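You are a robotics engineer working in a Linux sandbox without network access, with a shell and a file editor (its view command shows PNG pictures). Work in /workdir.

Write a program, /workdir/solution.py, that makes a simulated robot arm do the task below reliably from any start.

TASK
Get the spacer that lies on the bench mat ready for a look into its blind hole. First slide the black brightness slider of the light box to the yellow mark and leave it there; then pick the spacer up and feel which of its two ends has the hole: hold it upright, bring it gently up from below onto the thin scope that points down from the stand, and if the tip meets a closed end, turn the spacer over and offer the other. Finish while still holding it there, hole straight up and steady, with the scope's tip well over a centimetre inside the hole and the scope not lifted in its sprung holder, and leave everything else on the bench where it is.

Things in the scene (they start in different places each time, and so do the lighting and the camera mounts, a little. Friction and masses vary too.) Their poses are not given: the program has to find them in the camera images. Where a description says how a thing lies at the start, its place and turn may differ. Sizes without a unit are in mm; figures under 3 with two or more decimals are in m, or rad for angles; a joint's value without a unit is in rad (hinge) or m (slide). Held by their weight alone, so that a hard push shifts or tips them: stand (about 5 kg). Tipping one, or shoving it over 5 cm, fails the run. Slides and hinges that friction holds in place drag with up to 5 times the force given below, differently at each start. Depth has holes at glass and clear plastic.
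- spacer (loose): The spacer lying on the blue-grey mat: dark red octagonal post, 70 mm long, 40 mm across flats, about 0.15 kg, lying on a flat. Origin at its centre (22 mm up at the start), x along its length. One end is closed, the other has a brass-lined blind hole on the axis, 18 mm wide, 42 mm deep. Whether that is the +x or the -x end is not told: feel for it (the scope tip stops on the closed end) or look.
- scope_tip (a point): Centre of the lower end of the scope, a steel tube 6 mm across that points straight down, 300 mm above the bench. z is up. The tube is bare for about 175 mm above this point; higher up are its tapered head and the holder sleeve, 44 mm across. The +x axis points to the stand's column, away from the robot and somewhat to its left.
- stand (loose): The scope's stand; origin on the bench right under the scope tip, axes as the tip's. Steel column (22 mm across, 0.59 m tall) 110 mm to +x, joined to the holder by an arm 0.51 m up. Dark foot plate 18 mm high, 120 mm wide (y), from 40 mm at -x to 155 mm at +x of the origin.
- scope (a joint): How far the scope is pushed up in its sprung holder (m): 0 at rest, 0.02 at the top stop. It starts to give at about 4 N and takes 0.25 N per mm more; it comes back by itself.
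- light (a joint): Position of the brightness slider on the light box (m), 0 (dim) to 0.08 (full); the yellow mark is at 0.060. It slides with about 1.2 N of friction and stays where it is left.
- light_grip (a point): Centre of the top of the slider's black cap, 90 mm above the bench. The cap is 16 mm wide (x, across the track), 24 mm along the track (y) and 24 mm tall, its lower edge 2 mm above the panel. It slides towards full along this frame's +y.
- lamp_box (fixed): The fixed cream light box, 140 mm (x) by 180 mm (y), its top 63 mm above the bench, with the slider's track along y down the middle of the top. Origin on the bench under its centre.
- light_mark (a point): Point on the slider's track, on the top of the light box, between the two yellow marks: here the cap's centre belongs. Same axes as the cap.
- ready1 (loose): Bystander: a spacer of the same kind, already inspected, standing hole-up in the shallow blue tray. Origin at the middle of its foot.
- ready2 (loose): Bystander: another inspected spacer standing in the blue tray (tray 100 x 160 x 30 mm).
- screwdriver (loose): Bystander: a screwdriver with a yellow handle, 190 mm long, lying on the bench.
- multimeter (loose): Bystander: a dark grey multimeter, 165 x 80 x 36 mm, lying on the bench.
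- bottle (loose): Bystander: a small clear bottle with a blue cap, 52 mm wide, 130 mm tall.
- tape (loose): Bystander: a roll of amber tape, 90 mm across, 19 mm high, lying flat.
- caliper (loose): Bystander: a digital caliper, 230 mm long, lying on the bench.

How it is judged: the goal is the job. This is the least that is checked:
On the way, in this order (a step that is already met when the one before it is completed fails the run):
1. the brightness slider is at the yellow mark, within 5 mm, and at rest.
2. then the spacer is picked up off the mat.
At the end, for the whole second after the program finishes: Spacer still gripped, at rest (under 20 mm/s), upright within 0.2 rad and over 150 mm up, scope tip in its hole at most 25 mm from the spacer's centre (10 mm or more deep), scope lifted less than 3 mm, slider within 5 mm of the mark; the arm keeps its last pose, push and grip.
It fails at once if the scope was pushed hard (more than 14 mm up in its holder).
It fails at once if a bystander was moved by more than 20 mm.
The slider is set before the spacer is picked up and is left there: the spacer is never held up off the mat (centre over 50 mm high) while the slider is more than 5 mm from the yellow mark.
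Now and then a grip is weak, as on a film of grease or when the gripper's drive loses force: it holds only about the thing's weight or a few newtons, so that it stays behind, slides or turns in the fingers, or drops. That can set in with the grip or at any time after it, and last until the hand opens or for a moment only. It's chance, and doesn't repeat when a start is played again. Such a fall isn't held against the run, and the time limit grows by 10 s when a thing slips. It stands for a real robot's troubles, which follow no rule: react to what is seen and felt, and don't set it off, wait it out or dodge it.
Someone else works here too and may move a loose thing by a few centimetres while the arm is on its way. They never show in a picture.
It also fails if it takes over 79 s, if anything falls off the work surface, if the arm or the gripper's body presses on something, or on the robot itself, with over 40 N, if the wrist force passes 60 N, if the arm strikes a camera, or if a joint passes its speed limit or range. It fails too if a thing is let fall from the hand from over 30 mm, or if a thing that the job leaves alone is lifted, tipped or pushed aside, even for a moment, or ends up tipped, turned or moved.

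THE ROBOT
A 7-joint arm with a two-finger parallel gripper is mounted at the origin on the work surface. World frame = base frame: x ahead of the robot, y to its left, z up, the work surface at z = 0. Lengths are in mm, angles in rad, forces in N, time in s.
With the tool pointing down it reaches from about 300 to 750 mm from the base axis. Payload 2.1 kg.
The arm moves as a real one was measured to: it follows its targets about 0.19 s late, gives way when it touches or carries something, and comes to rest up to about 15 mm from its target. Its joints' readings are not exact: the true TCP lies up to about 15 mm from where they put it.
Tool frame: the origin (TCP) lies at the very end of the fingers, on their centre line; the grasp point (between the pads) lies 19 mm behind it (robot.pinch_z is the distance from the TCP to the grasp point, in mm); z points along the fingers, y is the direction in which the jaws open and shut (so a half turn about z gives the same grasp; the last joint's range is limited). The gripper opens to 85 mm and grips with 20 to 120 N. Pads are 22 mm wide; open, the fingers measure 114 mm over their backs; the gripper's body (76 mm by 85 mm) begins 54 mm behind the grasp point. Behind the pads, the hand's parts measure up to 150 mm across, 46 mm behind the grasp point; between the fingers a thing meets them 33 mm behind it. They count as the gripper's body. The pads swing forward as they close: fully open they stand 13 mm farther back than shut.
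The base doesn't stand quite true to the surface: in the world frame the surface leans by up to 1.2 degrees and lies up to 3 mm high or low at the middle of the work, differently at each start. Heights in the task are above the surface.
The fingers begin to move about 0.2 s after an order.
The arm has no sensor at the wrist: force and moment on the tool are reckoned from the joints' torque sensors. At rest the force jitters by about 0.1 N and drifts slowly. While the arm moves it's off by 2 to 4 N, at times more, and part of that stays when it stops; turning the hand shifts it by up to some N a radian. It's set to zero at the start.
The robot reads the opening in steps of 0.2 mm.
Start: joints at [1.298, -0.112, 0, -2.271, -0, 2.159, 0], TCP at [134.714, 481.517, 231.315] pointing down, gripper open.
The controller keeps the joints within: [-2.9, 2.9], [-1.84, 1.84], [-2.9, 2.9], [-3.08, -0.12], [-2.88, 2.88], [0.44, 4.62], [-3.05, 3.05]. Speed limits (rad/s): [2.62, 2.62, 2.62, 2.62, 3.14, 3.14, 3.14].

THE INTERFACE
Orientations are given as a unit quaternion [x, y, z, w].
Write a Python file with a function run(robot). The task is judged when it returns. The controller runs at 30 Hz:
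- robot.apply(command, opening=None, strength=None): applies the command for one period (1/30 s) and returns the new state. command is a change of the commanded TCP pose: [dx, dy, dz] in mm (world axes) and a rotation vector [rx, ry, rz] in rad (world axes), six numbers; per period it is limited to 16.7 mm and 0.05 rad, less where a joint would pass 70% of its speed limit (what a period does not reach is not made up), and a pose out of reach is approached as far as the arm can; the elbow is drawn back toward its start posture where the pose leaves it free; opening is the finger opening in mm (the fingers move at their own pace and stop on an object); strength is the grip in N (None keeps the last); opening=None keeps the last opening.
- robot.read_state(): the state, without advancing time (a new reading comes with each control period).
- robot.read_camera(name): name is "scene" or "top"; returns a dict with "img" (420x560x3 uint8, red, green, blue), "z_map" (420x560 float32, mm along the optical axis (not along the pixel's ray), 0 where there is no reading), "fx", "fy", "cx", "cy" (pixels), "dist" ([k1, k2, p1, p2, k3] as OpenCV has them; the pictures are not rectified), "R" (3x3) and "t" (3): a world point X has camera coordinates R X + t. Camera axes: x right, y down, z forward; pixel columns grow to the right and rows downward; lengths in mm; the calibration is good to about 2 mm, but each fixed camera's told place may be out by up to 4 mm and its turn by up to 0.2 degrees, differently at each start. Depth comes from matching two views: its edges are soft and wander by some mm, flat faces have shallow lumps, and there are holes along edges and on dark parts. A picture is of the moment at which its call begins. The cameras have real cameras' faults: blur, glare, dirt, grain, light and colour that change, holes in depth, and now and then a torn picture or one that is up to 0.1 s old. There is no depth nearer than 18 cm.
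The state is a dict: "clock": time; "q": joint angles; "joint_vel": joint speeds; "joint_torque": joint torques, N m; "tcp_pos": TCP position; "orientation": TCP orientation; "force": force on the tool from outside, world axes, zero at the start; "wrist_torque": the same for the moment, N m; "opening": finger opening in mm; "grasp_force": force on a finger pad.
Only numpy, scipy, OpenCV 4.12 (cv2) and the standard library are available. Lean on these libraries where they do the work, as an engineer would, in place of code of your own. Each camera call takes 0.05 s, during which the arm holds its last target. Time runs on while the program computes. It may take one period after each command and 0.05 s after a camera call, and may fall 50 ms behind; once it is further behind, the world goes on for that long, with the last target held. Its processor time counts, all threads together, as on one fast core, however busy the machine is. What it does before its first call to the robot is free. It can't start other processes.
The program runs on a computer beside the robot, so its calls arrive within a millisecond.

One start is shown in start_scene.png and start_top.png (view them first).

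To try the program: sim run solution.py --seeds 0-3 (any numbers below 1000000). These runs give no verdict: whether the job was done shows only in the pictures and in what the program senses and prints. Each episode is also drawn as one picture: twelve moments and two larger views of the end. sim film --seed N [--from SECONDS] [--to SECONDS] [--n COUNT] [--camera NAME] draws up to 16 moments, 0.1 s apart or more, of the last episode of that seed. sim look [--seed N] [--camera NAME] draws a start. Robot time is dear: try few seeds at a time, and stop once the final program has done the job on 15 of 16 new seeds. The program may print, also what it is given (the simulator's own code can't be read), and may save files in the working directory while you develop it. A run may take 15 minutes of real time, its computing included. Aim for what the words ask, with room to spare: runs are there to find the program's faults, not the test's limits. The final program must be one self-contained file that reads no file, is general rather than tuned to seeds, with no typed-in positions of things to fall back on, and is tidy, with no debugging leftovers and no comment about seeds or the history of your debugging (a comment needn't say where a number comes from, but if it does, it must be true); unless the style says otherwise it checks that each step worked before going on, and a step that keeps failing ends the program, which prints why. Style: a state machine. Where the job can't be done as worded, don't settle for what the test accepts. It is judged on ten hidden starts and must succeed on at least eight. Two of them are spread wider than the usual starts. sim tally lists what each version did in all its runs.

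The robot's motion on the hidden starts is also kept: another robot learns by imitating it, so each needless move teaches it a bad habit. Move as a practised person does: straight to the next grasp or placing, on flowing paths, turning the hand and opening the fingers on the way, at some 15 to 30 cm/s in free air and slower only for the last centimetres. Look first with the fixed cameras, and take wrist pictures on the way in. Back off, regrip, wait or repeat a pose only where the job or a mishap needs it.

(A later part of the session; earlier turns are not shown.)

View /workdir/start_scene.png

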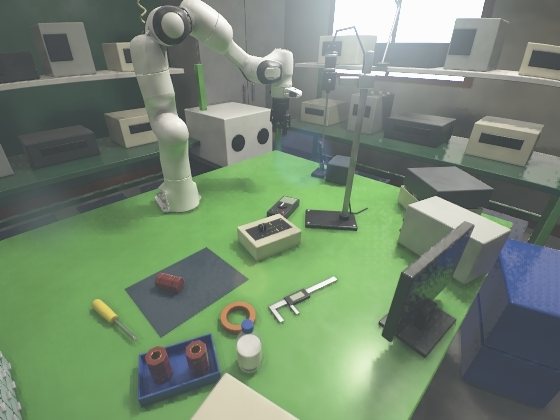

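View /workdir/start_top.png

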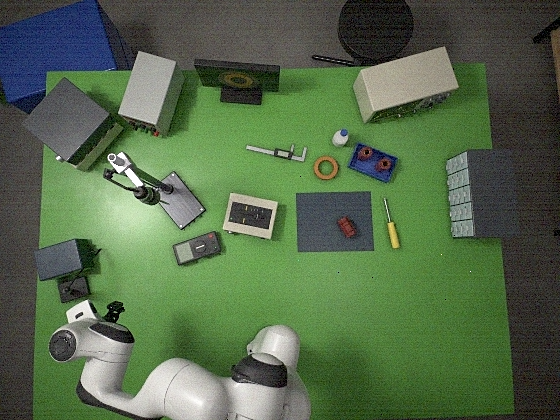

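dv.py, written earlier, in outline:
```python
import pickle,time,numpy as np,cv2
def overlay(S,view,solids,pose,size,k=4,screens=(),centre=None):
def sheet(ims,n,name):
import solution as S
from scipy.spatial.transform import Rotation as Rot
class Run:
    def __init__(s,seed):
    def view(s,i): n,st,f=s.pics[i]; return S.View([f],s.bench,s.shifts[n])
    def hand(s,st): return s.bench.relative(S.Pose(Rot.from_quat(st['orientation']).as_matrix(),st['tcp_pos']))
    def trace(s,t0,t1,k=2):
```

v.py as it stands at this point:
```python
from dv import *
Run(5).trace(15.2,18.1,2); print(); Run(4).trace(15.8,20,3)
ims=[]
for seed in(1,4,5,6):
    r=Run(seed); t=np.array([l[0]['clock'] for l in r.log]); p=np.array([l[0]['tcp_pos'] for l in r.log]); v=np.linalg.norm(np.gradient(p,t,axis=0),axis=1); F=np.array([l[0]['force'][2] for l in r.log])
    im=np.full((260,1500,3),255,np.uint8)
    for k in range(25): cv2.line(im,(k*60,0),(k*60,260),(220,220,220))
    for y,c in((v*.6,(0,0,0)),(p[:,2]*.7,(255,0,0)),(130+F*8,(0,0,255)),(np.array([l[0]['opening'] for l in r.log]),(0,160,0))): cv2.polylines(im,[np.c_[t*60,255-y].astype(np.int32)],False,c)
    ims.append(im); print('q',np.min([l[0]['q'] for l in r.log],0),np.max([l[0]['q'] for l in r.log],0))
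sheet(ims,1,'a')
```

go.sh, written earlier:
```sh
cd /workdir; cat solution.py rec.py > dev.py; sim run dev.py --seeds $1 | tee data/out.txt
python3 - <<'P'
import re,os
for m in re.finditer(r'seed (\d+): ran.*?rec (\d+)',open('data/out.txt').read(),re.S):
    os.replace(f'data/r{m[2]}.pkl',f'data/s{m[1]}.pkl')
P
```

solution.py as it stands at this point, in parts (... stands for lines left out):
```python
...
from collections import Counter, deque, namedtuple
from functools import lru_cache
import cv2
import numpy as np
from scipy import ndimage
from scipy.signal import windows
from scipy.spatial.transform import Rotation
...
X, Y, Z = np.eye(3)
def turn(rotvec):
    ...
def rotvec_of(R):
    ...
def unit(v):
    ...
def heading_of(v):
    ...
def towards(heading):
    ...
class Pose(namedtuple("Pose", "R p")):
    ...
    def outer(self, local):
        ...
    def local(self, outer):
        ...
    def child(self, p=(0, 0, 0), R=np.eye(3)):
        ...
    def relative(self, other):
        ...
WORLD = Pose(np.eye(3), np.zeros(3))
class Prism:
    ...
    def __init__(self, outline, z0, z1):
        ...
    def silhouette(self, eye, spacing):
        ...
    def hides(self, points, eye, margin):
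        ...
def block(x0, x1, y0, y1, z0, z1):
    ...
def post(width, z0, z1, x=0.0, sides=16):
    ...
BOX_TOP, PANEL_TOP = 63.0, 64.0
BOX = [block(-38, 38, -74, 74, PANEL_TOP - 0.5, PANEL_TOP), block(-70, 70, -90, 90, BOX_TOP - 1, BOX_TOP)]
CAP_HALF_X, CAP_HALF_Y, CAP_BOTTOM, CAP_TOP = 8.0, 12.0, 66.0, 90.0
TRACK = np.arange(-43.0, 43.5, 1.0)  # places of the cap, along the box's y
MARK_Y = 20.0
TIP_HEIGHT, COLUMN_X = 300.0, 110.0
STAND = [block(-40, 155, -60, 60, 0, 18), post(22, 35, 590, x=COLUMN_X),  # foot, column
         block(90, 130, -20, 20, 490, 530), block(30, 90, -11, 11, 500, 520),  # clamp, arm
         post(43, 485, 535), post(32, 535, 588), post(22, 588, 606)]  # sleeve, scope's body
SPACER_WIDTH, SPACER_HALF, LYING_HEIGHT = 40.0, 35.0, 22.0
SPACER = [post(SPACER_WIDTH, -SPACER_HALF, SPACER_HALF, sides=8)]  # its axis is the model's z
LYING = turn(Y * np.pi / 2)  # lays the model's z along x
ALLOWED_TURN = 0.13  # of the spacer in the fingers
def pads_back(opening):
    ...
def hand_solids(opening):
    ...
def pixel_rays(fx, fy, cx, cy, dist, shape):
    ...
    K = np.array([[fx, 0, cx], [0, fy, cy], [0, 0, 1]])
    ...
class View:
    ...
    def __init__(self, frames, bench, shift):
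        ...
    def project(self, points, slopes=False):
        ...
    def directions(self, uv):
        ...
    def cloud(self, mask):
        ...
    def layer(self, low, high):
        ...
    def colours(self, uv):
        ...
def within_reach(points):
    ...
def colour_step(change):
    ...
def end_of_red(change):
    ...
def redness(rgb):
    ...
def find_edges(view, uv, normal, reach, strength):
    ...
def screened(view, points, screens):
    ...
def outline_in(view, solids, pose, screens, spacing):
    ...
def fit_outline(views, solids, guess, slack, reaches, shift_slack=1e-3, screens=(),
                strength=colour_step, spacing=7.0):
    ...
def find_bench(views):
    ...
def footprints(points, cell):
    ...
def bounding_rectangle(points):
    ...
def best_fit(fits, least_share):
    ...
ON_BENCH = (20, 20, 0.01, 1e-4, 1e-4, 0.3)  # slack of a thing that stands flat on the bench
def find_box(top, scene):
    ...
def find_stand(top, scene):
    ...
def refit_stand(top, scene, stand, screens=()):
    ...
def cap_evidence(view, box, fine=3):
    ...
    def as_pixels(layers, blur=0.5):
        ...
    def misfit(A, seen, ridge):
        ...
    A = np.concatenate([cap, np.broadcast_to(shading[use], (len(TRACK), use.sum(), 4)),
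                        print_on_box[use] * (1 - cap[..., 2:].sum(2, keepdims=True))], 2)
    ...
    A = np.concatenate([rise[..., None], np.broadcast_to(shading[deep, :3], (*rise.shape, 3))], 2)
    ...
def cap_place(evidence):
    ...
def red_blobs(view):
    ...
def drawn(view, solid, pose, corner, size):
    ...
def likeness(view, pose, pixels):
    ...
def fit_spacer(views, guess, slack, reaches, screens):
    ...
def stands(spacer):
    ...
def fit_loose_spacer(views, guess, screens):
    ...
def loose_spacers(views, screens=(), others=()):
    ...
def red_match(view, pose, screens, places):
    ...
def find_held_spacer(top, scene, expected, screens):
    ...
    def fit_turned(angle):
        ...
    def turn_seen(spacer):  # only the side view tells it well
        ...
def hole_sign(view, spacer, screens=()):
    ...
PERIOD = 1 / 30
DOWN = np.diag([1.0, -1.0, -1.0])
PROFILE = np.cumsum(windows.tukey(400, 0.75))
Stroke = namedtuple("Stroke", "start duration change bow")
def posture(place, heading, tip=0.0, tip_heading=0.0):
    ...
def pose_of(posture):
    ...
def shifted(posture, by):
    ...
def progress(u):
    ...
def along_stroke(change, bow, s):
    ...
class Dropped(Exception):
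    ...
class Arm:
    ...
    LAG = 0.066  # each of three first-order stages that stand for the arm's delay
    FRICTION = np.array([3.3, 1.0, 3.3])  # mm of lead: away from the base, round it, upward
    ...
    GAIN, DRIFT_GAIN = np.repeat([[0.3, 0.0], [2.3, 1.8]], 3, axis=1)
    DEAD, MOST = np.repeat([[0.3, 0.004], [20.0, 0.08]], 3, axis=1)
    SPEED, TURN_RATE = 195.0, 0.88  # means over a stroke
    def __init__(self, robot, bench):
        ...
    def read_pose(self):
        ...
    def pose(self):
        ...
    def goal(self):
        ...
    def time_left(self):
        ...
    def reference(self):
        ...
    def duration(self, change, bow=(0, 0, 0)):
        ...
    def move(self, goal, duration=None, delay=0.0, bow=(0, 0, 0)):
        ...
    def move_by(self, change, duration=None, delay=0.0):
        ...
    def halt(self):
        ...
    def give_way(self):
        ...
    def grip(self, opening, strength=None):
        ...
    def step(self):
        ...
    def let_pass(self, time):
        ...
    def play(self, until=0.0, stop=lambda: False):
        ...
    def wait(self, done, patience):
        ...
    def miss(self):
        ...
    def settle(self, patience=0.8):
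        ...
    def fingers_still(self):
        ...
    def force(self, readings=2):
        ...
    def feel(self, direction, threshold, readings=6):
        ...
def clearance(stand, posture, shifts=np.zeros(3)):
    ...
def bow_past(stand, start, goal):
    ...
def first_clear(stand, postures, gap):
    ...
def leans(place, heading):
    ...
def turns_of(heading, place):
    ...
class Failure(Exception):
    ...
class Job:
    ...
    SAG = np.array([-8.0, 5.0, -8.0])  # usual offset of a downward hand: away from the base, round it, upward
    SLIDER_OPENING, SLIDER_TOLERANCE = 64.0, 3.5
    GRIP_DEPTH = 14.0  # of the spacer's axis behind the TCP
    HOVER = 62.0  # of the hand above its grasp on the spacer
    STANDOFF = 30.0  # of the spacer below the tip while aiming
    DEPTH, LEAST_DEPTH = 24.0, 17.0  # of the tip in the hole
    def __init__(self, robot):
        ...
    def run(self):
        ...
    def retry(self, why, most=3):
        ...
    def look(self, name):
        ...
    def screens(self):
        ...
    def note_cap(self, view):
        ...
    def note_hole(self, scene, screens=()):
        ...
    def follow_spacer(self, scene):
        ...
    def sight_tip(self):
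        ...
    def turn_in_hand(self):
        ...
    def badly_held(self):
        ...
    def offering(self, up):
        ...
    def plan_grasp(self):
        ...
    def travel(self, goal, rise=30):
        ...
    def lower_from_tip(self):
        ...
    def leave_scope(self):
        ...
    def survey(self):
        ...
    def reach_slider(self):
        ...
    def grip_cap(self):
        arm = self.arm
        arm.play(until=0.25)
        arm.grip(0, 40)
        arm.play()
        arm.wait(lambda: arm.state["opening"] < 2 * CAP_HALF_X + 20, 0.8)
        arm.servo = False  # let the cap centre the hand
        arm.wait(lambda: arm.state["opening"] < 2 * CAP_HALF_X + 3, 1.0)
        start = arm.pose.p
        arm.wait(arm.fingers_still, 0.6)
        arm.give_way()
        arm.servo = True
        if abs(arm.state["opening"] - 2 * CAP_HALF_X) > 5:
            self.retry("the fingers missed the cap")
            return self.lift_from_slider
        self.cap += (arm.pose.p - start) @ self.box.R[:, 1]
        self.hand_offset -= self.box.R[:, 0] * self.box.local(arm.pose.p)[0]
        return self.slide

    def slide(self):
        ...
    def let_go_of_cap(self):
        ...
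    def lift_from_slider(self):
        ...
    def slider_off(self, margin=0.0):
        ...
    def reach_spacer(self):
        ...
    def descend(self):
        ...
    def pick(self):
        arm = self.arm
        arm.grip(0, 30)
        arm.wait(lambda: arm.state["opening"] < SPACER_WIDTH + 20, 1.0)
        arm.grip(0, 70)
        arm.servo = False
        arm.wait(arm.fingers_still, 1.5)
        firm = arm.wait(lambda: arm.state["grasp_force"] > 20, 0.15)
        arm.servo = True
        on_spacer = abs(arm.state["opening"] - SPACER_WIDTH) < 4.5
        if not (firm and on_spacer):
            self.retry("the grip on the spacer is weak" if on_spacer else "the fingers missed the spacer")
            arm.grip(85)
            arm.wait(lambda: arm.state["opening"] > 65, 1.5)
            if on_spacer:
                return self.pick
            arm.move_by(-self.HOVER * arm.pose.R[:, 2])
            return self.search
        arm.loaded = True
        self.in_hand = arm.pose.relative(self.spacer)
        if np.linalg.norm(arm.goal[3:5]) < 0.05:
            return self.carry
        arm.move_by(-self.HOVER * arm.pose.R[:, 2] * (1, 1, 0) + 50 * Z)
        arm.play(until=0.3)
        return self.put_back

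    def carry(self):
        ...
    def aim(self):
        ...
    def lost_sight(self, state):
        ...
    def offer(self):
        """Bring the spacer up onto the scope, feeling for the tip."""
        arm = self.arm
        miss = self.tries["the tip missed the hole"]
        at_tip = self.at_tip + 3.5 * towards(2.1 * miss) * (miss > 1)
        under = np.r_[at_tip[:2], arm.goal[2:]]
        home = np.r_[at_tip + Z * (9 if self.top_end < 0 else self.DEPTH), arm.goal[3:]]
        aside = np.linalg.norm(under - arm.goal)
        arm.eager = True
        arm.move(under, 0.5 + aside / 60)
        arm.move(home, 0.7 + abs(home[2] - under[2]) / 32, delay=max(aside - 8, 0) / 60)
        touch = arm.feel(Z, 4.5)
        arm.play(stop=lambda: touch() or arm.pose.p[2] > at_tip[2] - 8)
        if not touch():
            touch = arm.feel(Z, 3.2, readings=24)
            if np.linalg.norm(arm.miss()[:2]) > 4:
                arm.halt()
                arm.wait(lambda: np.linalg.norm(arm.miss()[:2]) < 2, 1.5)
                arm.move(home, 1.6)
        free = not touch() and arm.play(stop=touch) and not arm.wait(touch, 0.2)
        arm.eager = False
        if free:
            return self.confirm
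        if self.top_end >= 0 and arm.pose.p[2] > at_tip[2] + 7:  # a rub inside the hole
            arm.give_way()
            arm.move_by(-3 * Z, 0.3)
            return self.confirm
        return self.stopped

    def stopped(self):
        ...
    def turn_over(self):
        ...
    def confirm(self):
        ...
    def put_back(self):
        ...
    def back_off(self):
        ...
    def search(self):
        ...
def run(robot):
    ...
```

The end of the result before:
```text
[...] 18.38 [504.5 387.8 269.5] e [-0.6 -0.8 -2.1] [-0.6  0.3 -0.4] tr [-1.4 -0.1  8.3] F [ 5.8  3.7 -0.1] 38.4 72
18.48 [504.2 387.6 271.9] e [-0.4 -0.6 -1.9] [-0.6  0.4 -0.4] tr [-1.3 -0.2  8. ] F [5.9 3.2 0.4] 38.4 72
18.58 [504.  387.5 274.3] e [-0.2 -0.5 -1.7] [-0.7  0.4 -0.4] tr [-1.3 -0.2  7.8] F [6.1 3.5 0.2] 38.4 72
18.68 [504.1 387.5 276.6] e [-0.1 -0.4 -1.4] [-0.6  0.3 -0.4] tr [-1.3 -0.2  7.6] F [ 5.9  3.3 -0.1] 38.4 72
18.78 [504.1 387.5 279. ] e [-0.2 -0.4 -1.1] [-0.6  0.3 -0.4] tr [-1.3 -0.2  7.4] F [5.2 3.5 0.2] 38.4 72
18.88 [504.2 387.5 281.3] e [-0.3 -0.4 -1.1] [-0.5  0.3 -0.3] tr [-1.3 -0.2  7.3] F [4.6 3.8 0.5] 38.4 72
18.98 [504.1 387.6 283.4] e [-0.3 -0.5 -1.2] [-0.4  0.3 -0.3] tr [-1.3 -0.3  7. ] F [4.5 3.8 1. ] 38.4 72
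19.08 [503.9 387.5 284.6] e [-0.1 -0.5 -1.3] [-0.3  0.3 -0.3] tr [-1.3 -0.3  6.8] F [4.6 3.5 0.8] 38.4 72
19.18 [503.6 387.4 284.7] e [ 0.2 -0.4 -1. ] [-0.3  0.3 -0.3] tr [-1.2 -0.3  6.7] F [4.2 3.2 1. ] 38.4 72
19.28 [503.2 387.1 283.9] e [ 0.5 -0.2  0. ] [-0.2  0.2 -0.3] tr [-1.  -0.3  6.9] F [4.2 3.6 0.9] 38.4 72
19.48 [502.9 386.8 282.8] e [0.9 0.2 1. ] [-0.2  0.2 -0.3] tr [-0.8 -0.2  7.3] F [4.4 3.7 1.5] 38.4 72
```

```bash
cd /workdir && python3 - <<'P'
s=open('solution.py').read()
s=s.replace('''        arm.grip(0, 70)
        arm.servo = False
        arm.wait(arm.fingers_still, 1.5)
        firm = arm.wait(lambda: arm.state["grasp_force"] > 20, 0.15)
''','''        arm.servo = False
        arm.wait(lambda: arm.state["grasp_force"] > 20 or arm.fingers_still(), 1.5)
        arm.grip(0, 70)
        arm.wait(arm.fingers_still, 0.8)
        firm = arm.wait(lambda: arm.state["grasp_force"] > 20, 0.15)
''')
old=s[s.index("        aside = np.linalg.norm(under - arm.goal)"):s.index("        free = not touch() and")]
new='''        aside, rising = np.linalg.norm(under - arm.goal), 0.7 + abs(home[2] - under[2]) / 32
        arm.eager = True
        arm.move(under, 0.5 + aside / 60)
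        arm.move(home, rising, delay=max(aside - 8, 0) / 60)
        touch = arm.feel(Z, 4.5)
        if arm.play(until=rising - 0.6, stop=touch):
            arm.drift[:2] = 0  # the friction that this made up for turns upward with the hand
            arm.play(stop=lambda: touch() or arm.pose.p[2] > at_tip[2] - 7)
        if not touch():
            touch = arm.feel(Z, 3.2, readings=24)
            if np.linalg.norm(arm.miss()[:2]) > 4.5:
                arm.halt()
                arm.wait(lambda: np.linalg.norm(arm.miss()[:2]) < 2, 1.5)
                arm.move(home, 1.6)
'''
s=s.replace(old,new)
open('solution.py','w').write(s)
P
cat > inj.py <<'P'


# ---- fault injection (development only)
_MODE=open('/workdir/data/mode.txt').read().strip()
_done=set()
def _once(k):
    if k in _done or k not in _MODE.split(): return False
    _done.add(k); return True
_carry=Job.carry
def carry(self):
    nxt=_carry(self); a=self.arm
    if _once('behind'):
        a.grip(48); a.play(until=a.time_left-0.75); a.grip(0)
    return nxt
Job.carry=carry
_aim=Job.aim
def aim(self):
    a=self.arm
    if _once('mid'):
        a.play(until=a.time_left*0.5); a.grip(48); a.wait(lambda:False,0.25); a.grip(0)
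    if _once('late'):
        a.play(until=0.1); a.grip(48); a.wait(lambda:False,0.35); a.grip(0); a.wait(lambda:False,0.6)
    if _once('putback'):
        a.settle(0.5); self.sight_tip(); return self.put_back
    return _aim(self)
Job.aim=aim
_hs=hole_sign
def hole_sign(view,spacer,screens=()):
    s=_hs(view,spacer,screens)
    if 'wrong' in _MODE: return 0 if abs(unit(spacer.local(view.eye))[2])>0.85 else -s
    return s
_slide=Job.slide
def slide(self):
    if _once('slider'): self.cap+=12*np.sign(MARK_Y-self.cap)
    return _slide(self)
Job.slide=slide
P
sed -e 's/cat solution.py rec.py/echo "$2" > data\/mode.txt; cat solution.py inj.py rec.py/' go.sh > goi.sh
bash goi.sh 9 "wrong slider"; bash goi.sh 10 "behind putback"
```

```text
seed 9: ran (24.22 s, 0.1 s of it while the program computed)
  peaks (forces smoothed over 0.04 s; joint_speed as a share of its limit): {'wrist_N': 11.09, 'joint_speed': 0.44}; upsets: ['spacer was moved 22 mm at 14.0 s']
  printed:
      0.0 s  survey
      0.4 s  reach_slider
      5.0 s  grip_cap
      6.0 s  slide
      7.8 s  reach_spacer
             the slider is not at the mark
      8.4 s  reach_slider
     10.1 s  grip_cap
     11.1 s  slide
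     12.8 s  reach_spacer
     14.4 s  descend
     15.8 s  pick
     16.5 s  carry
     16.5 s  aim
          way [ 4.3 -3.9 43.1] in hand [  7.2   6.4 -13.3] turn -0.01 top -0.0 off [-9.9  3.5 -7.3]
     19.9 s  offer
     22.8 s  confirm
          way [ -1.3   3.4 -21.6] in hand [  8.3   4.5 -12.6] turn -0.01 top -0.0 off [-9.9  3.5 -7.3]
    done: the tip is 22 mm deep in the hole and 3.6 mm off its axis; the slider is -1.0 mm from the mark
    rec 555216
seed 9 drawn, picture: /workdir/pics/film_24_9.png
1 run
seed 10: ran (23.22 s, 0.22 s of it while the program computed)
  peaks (forces smoothed over 0.04 s; joint_speed as a share of its limit): {'wrist_N': 9.62, 'joint_speed': 0.52}
  printed:
      0.0 s  survey
      0.4 s  reach_slider
      5.4 s  grip_cap
      6.3 s  slide
      8.2 s  reach_spacer
      9.4 s  descend
     10.8 s  pick
     11.5 s  carry
     12.3 s  aim
             the spacer slipped out of the fingers
     12.6 s  back_off
     12.6 s  search
     13.3 s  reach_spacer
     13.8 s  descend
     15.2 s  pick
     15.9 s  carry
     15.9 s  aim
          way [-1.4 -0.9 31.6] in hand [  2.8  -1.3 -11.8] turn 0.00 top 1.0 off [ -7.4   5.4 -10.4]
     19.2 s  offer
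     21.7 s  confirm
          way [  1.4   1.5 -20.6] in hand [  1.3  -0.7 -11.1] turn 0.01 top 1.0 off [ -7.4   5.4 -10.4]
    done: the tip is 21 mm deep in the hole and 2.0 mm off its axis; the slider is +1.0 mm from the mark
    rec 518054
seed 10 drawn, picture: /workdir/pics/film_25_10.png
1 run
```

```bash
cd /workdir && cat > v.py <<'P'
from dv import *
import sys
ims=[]
for seed in map(int,sys.argv[1:]):
    r=Run(seed)
    fr=[[p[2] for p in r.pics[:6] if p[0]==n] for n in('top','scene')]
    vs=[S.View(f,r.bench,r.shifts[n]) for f,n in zip(fr,('top','scene'))]
    sp=S.best_fit([f for f in S.loose_spacers(vs) if f[0].p[2]<29],.6)
    print(seed,sp.p,sp.R[:,2],'sign',S.hole_sign(vs[1],sp),S.unit(sp.local(vs[1].eye)))
    ims.append(crop(vs[1],sp.p,(260,260),5))
    tip=r.stand.outer(280*S.Z)
    for i in range(-4,0): ims.append(crop(r.view(i),tip,(260,260),4))
sheet(ims,5,'a')
P
python3 v.py 9 10 7 8; python3 -c "
from dv import *
Run(9).trace(19.8,22.9,3);print()
Run(10).trace(19.1,21.9,3);Run(10).trace(15.6,15.9,1)"
```

View /workdir/pics/a.png

```text
9 [ 382.61 -194.78   22.84] [0.35 0.94 0.  ] sign 0 [-0.62 -0.78 -0.07]
10 [ 506.07 -210.11   21.93] [-0.96  0.29 -0.  ] sign -1.0 [-0.69  0.16 -0.7 ]
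7 [ 416.05 -334.59   23.52] [-0.2   0.98 -0.  ] sign -1.0 [-0.66 -0.65 -0.37]
8 [ 469.98 -240.76   20.84] [0.95 0.33 0.  ] sign -1.0 [-0.65 -0.53  0.54]
19.98 [627.  231.7 229.6] e [ 0.9 -0.6  5.8] [ 1.3 -1.1 -1. ] tr [ 5.7 -2.6  6. ] F [-6.3  1.8 -3.9] 38.9 70
20.08 [627.6 230.2 230.4] e [0.  2.9 4.5] [ 1.1 -0.9 -0.8] tr [ 5.4 -1.1  6.7] F [-6.5  1.5 -3.9] 38.9 70
20.18 [628.  230.  231.3] e [-0.4  3.5  3.8] [ 1.  -0.8 -0.6] tr [ 5.3 -0.2  7.3] F [-6.1  1.9 -4.2] 38.9 70
20.28 [628.3 230.6 232.2] e [-0.3  2.6  3. ] [ 0.8 -0.7 -0.6] tr [5.3 0.2 7.7] F [-6.3  2.  -4.1] 38.9 70
20.38 [628.7 230.8 233.2] e [0.1 1.2 2.4] [ 0.7 -0.6 -0.5] tr [5.4 0.1 8.1] F [-6.7  2.  -4.1] 38.9 70
20.48 [629.7 230.2 234.7] e [0.  0.4 1.8] [ 0.6 -0.5 -0.5] tr [ 5.4 -0.1  8.3] F [-7.4  1.3 -3.6] 38.9 70
20.58 [631.1 229.1 236.4] e [-0.6  0.5  1.5] [ 0.5 -0.4 -0.4] tr [-0.2  0.2  8.5] F [-6.7  1.1 -3.3] 38.9 70
20.68 [631.7 228.4 237.6] e [-1.2  0.9  1.9] [ 0.3 -0.3 -0.3] tr [-0.5  0.4  8.9] F [-5.7  1.7 -3.3] 38.9 70
20.78 [631.7 228.9 239. ] e [-1.1  0.6  3. ] [ 0.2 -0.2 -0.3] tr [-0.7  0.4  9.8] F [-5.6  1.2 -3.7] 38.9 70
20.88 [631.7 229.8 241.8] e [-1.  -0.4  3.7] [ 0.1 -0.  -0.3] tr [-0.9  0.1 10.8] F [-5.6  0.8 -2.9] 38.9 70
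20.98 [632.1 230.4 246.2] e [-1.3 -1.1  3.1] [ 0.   0.3 -0.4] tr [-1.1 -0.3 11.3] F [-5.5  0.8 -3.8] 38.9 70
21.08 [632.6 230.5 251.6] e [-1.8 -1.4  1.5] [ 0.   0.8 -0.4] tr [-1.6 -0.6 11.2] F [-5.5  1.5 -4.4] 38.9 70
21.18 [632.6 230.2 256.7] e [-2.  -1.2 -0.1] [ 0.   1.2 -0.4] tr [-2.  -0.7 10.8] F [-5.8  1.4 -5.8] 38.9 70
21.28 [632.2 229.8 261.2] e [-1.7 -0.8 -1. ] [-0.   1.5 -0.4] tr [-2.3 -0.8 10.4] F [-6.4  2.1 -4.9] 38.9 70
21.38 [631.5 229.6 265.3] e [-1.1 -0.6 -1.5] [-0.2  1.5 -0.4] tr [-2.3 -0.8 10. ] F [-5.8  2.2 -4.5] 38.9 70
21.48 [631.1 229.6 269. ] e [-0.5 -0.5 -1.6] [-0.3  1.5 -0.4] tr [-2.2 -0.8  9.7] F [-5.8  2.4 -4.3] 38.9 70
21.58 [631.  229.5 272.5] e [-0.3 -0.4 -1.4] [-0.4  1.3 -0.3] tr [-2.2 -0.8  9.5] F [-5.7  2.7 -4.6] 38.9 70
21.68 [631.1 229.5 276.1] e [-0.4 -0.4 -1.2] [-0.5  1.1 -0.3] tr [-2.2 -0.8  9.3] F [-6.3  3.  -4.8] 38.9 70
21.78 [631.4 229.4 279.8] e [-0.7 -0.3 -1.1] [-0.5  0.9 -0.2] tr [-2.4 -0.8  9.2] F [-6.3  2.5 -4.8] 38.9 70
21.88 [631.7 229.2 283.7] e [-0.9 -0.1 -1.3] [-0.5  0.8 -0.1] tr [-2.6 -0.8  8.9] F [-6.1  3.  -5.2] 38.9 70
21.98 [631.8 228.9 287.3] e [-1.1  0.1 -1.6] [-0.5  0.6  0. ] tr [-2.8 -0.7  8.5] F [-6.2  2.6 -5. ] 38.9 70
22.08 [631.8 228.5 290.4] e [-1.1  0.5 -1.8] [-0.5  0.5  0.1] tr [-3.  -0.6  8.2] F [-5.8  2.5 -4.3] 38.9 70
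22.18 [631.6 228.2 293. ] e [-1.   0.8 -1.9] [-0.5  0.5  0.2] tr [-3.1 -0.4  7.8] F [-5.6  2.9 -3.9] 38.9 70
22.28 [631.4 227.9 294.7] e [-0.8  1.1 -1.8] [-0.5  0.4  0.2] tr [-3.2 -0.1  7.4] F [-6.2  2.4 -4.4] 38.9 70
22.38 [631.2 227.7 295.8] e [-0.6  1.3 -1.5] [-0.5  0.3  0.3] tr [-3.2  0.2  7.2] F [-6.2  2.5 -4.6] 38.9 70
22.48 [630.9 227.5 295.9] e [-0.3  1.5 -0.9] [-0.4  0.3  0.3] tr [-3.2  0.5  7.2] F [-5.8  2.5 -4.5] 38.9 70
22.58 [630.7 227.5 295.4] e [-0.1  1.6 -0. ] [-0.4  0.3  0.3] tr [-3.1  0.8  7.4] F [-5.6  2.1 -4.4] 38.9 70
22.68 [630.3 227.5 294.9] e [0.2 1.6 0.8] [-0.4  0.2  0.3] tr [-3.   1.1  7.7] F [-5.5  2.1 -4.2] 38.9 70
22.78 [630.2 227.7 294.6] e [0.4 1.5 1.3] [-0.4  0.2  0.3] tr [-2.9  1.4  8.1] F [-5.7  2.  -3.9] 38.9 70

19.29 [566.6 273.4 231.3] e [-0.6  2.4  3.6] [ 1.7 -0.8 -0.5] tr [ 4.1 -0.4  5.6] F [-1.   1.7  0.3] 38.6 74
19.39 [566.8 273.6 232.1] e [-0.8  2.3  3. ] [ 1.6 -0.7 -0.5] tr [3.9 0.1 6.1] F [-0.9  1.4 -0.2] 38.6 74
19.49 [566.8 274.  233.3] e [-1.   1.7  2. ] [ 1.4 -0.6 -0.5] tr [3.7 0.3 6.3] F [-0.7  1.2  0. ] 38.6 74
19.59 [566.8 274.3 234.4] e [-1.1  0.6  1.2] [ 1.2 -0.5 -0.5] tr [3.5 0.1 6.3] F [-0.8  1.4 -0.5] 38.6 74
19.69 [566.8 274.  235.4] e [-1.3 -0.3  0.9] [ 1.  -0.4 -0.5] tr [ 3.2 -0.2  6.4] F [-0.3  1.3 -0.6] 38.6 74
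19.79 [567.2 273.2 236.3] e [-1.7 -0.5  1.3] [ 0.8 -0.3 -0.5] tr [ 2.8 -0.3  6.7] F [-1.2  1.3 -0.5] 38.6 74
19.89 [567.6 272.9 237.2] e [-2.3 -0.5  2.3] [ 0.6 -0.2 -0.4] tr [-1.  -0.2  7.3] F [-1.4  1.2 -0.6] 38.6 74
19.99 [567.4 273.1 238.6] e [-2.4 -0.8  3.6] [ 0.4 -0.1 -0.3] tr [-1.5 -0.4  8.4] F [-1.3  1.4 -0.7] 38.6 74
20.09 [567.1 272.9 241. ] e [-2.1 -0.8  4.5] [ 0.3  0.  -0.3] tr [-1.9 -0.5  9.6] F [-0.8  2.  -0.8] 38.6 74
20.19 [566.9 272.6 244.8] e [-1.9 -0.6  4.5] [ 0.3  0.3 -0.2] tr [-2.2 -0.5 10.5] F [0.2 1.2 0.4] 38.6 74
20.29 [566.7 272.4 249.7] e [-1.7 -0.3  3.3] [ 0.4  0.8 -0.2] tr [-2.4 -0.4 11. ] F [-0.3  1.8  0.1] 38.6 74
20.39 [566.3 272.2 254.9] e [-1.4 -0.1  1.7] [ 0.4  1.  -0.2] tr [-2.6 -0.4 11. ] F [-0.2  1.5  0.1] 38.6 74
20.49 [565.9 272.  259.8] e [-0.9  0.1  0.2] [ 0.3  1.2 -0.2] tr [-2.7 -0.3 10.6] F [0.2 1.7 0.8] 38.6 74
20.59 [565.5 271.9 264.2] e [-0.5  0.3 -0.7] [ 0.2  1.2 -0.2] tr [-2.6 -0.3 10.3] F [-0.2  1.8  0.5] 38.6 74
20.69 [565.1 271.9 268. ] e [-0.1  0.3 -1.2] [ 0.   1.1 -0.2] tr [-2.5 -0.3 10. ] F [-0.7  1.8  0.5] 38.6 74
20.79 [564.8 272.  271.7] e [ 0.2  0.2 -1.3] [-0.1  1.  -0.2] tr [-2.4 -0.3  9.7] F [-0.7  1.3 -0.6] 38.6 74
20.89 [564.7 272.1 275.4] e [ 0.3  0.1 -1.5] [-0.3  0.9 -0.3] tr [-2.4 -0.3  9.4] F [-0.   1.  -0.6] 38.6 74
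20.99 [564.7 272.1 278.9] e [ 0.4  0.  -1.7] [-0.4  0.8 -0.3] tr [-2.3 -0.3  9. ] F [-0.   1.2 -0.5] 38.6 74
21.09 [564.6 272.1 282. ] e [ 0.5  0.  -2.1] [-0.6  0.8 -0.3] tr [-2.3 -0.3  8.5] F [-0.6  1.2 -0.5] 38.6 74
21.19 [564.6 272.  284.3] e [ 0.5  0.1 -2.1] [-0.6  0.7 -0.3] tr [-2.3 -0.3  8.1] F [-0.3  1.  -0.1] 38.6 74
21.29 [564.5 272.  285.7] e [ 0.5  0.1 -1.9] [-0.6  0.6 -0.3] tr [-2.2 -0.3  7.8] F [ 0.1  0.6 -0.5] 38.6 74
21.39 [564.4 272.1 286.4] e [ 0.6  0.1 -1.5] [-0.5  0.5 -0.2] tr [-2.1 -0.3  7.6] F [-0.1  1.1 -0.7] 38.6 74
21.49 [564.2 272.1 286.2] e [ 0.8  0.1 -0.9] [-0.4  0.4 -0.2] tr [-1.9 -0.3  7.6] F [ 0.   1.  -0.8] 38.6 74
21.59 [563.9 272.  285.5] e [1.1 0.1 0.2] [-0.4  0.3 -0.2] tr [-1.7 -0.3  7.9] F [-0.   0.9 -0.4] 38.6 74
21.69 [563.8 271.9 285. ] e [1.3 0.2 1. ] [-0.3  0.3 -0.2] tr [-1.4 -0.3  8.2] F [-0.1  1.2 -0.3] 38.6 74
15.62 [ 515.9 -211.    15.4] e [ 0.6 -0.5 -0.3] [-0.7  0.1 -0.6] tr [ 5.  -1.9  2.6] F [ 1.7  1.7 -0.8] 58.6 0
15.66 [ 516.  -211.    15.5] e [ 0.4 -0.5 -0.4] [-0.7  0.1 -0.5] tr [ 5.  -1.9  2.6] F [ 1.9  1.6 -0.8] 53.5 0
15.69 [ 516.  -210.9   15.5] e [ 0.3 -0.6 -0.4] [-0.6  0.1 -0.5] tr [ 5.  -1.9  2.6] F [ 1.4  1.7 -1. ] 48.5 0
15.72 [ 516.  -211.    15.5] e [ 0.3 -0.6 -0.5] [-0.6  0.1 -0.5] tr [ 5.  -1.9  2.6] F [ 1.   1.1 -0.2] 43.5 1
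15.76 [ 516.2 -211.    15.7] e [ 0.3 -0.6 -0.5] [-0.6  0.1 -0.5] tr [ 5.  -1.9  2.6] F [0.3 2.5 2.1] 39.5 29
15.79 [ 516.7 -211.1   16.3] e [ 0.1 -0.5 -0.7] [-0.5  0.1 -0.5] tr [ 5.  -1.9  2.6] F [ 1.9  1.5 -2. ] 38.6 74
15.82 [ 516.8 -211.1   16.5] e [-0.3 -0.4 -1.3] [-0.5  0.2 -0.5] tr [ 5.  -1.9  2.6] F [ 2.4  1.2 -2.7] 38.6 74
15.86 [ 516.8 -211.    16.3] e [-0.5 -0.4 -1.5] [-0.5  0.2 -0.4] tr [ 5.  -1.9  2.6] F [ 2.   1.2 -3.1] 38.6 74
15.89 [ 516.7 -211.    16.3] e [-0.5 -0.5 -1.3] [-0.5  0.2 -0.4] tr [ 5.  -1.9  2.6] F [ 1.3  1.3 -3.4] 38.6 74
```

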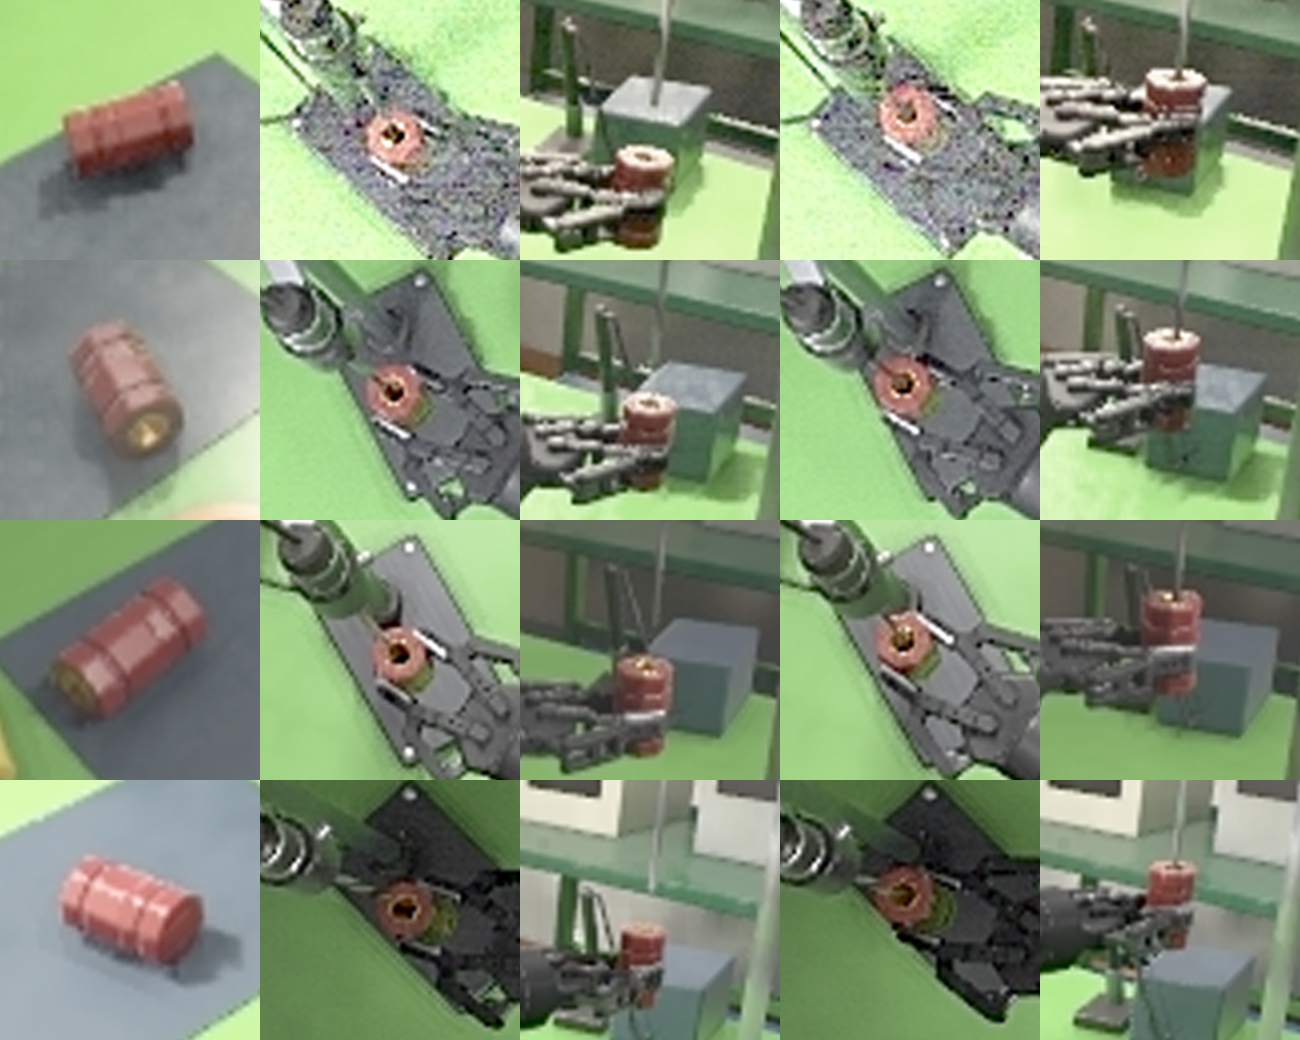

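```bash
cd /workdir && bash goi.sh 10 "wrong putback"; bash goi.sh 11 "late"; bash goi.sh 12 mid
```

```text
seed 10: ran (36.57 s, 0.2 s of it while the program computed)
  peaks (forces smoothed over 0.04 s; joint_speed as a share of its limit): {'wrist_N': 9.62, 'joint_speed': 0.45}
  printed:
      0.0 s  survey
      0.4 s  reach_slider
      5.4 s  grip_cap
      6.3 s  slide
      8.2 s  reach_spacer
      9.4 s  descend
     10.8 s  pick
     11.5 s  carry
     11.5 s  aim
          way [ 0.6 -0.6 39.8] in hand [  4.5   1.7 -11.7] turn -0.01 top -0.0 off [ -7.4   5.4 -10.4]
     14.8 s  put_back
     20.2 s  search
     21.4 s  reach_spacer
     21.6 s  descend
     22.8 s  pick
     23.5 s  carry
     23.5 s  aim
          way [-0.7 -0.2 37.2] in hand [  3.2   1.4 -12.2] turn -0.01 top -0.0 off [ -7.4   5.4 -10.4]
     26.8 s  offer
     28.6 s  stopped
             the tip met a closed end
     28.6 s  turn_over
     28.9 s  aim
          way [ 4.4  2.8 25.7] in hand [  3.1  -1.  -11.7] turn 0.01 top 0.0 off [ -7.4   5.4 -10.4]
     32.6 s  offer
     35.1 s  confirm
          way [  1.2   0.4 -23.1] in hand [  3.7  -0.2 -11.7] turn 0.00 top 0.0 off [ -7.4   5.4 -10.4]
    done: the tip is 23 mm deep in the hole and 1.2 mm off its axis; the slider is +1.0 mm from the mark
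    rec 518054
seed 10 drawn, picture: /workdir/pics/film_26_10.png
1 run
seed 11: ran (38.92 s, 0.22 s of it while the program computed)
  peaks (forces smoothed over 0.04 s; joint_speed as a share of its limit): {'wrist_N': 13.02, 'joint_speed': 0.65}
  printed:
      0.0 s  survey
      0.4 s  reach_slider
      4.8 s  grip_cap
      5.8 s  slide
      7.4 s  reach_spacer
      9.5 s  descend
     11.0 s  pick
     11.6 s  carry
     11.6 s  aim
             the spacer slipped out of the fingers
     15.8 s  back_off
     16.3 s  search
     17.7 s  reach_spacer
     19.3 s  descend
     20.8 s  pick
     21.8 s  put_back
     27.3 s  search
     28.6 s  reach_spacer
     29.0 s  descend
     30.5 s  pick
     31.1 s  carry
     31.1 s  aim
          way [ 9.9  5.7 40.2] in hand [ -6.5  -5.6 -21.5] turn 0.01 top 0.0 off [-16.5   4.1 -10.6]
     34.6 s  offer
     37.4 s  confirm
          way [  1.3   0.7 -20.3] in hand [ -7.3  -5.1 -20.7] turn 0.01 top 0.0 off [-16.5   4.1 -10.6]
    done: the tip is 20 mm deep in the hole and 1.5 mm off its axis; the slider is +0.0 mm from the mark
    rec 543837
seed 11 drawn, picture: /workdir/pics/film_27_11.png
1 run
seed 12: ran (37.91 s, 0.19 s of it while the program computed)
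  peaks (forces smoothed over 0.04 s; joint_speed as a share of its limit): {'wrist_N': 11.87, 'joint_speed': 0.52}
  printed:
      0.0 s  survey
      0.4 s  reach_slider
      4.6 s  grip_cap
      5.5 s  slide
      7.2 s  reach_spacer
      8.8 s  descend
     10.2 s  pick
     10.9 s  carry
     10.9 s  aim
             the spacer slipped out of the fingers
     13.1 s  back_off
     13.1 s  search
     13.7 s  reach_spacer
     16.2 s  descend
     17.7 s  pick
     18.6 s  put_back
             the spacer slipped out of the fingers
     18.9 s  back_off
     18.9 s  search
     19.8 s  reach_spacer
     20.0 s  descend
             the spacer has moved
     20.4 s  descend
     21.7 s  pick
     22.6 s  put_back
     26.8 s  search
     28.0 s  reach_spacer
     28.1 s  descend
     29.5 s  pick
     30.1 s  carry
     30.1 s  aim
          way [ 3.5 -2.5 45.7] in hand [-10.3  -4.3 -12.9] turn 0.01 top 1.0 off [ -9.9   3.6 -12.5]
     33.5 s  offer
     36.4 s  confirm
          way [  0.7   1.2 -22.7] in hand [ -9.3  -2.7 -13.2] turn 0.00 top 1.0 off [ -9.9   3.6 -12.5]
    done: the tip is 23 mm deep in the hole and 1.4 mm off its axis; the slider is +1.0 mm from the mark
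    rec 540050
seed 12 drawn, picture: /workdir/pics/film_28_12.png
1 run
```

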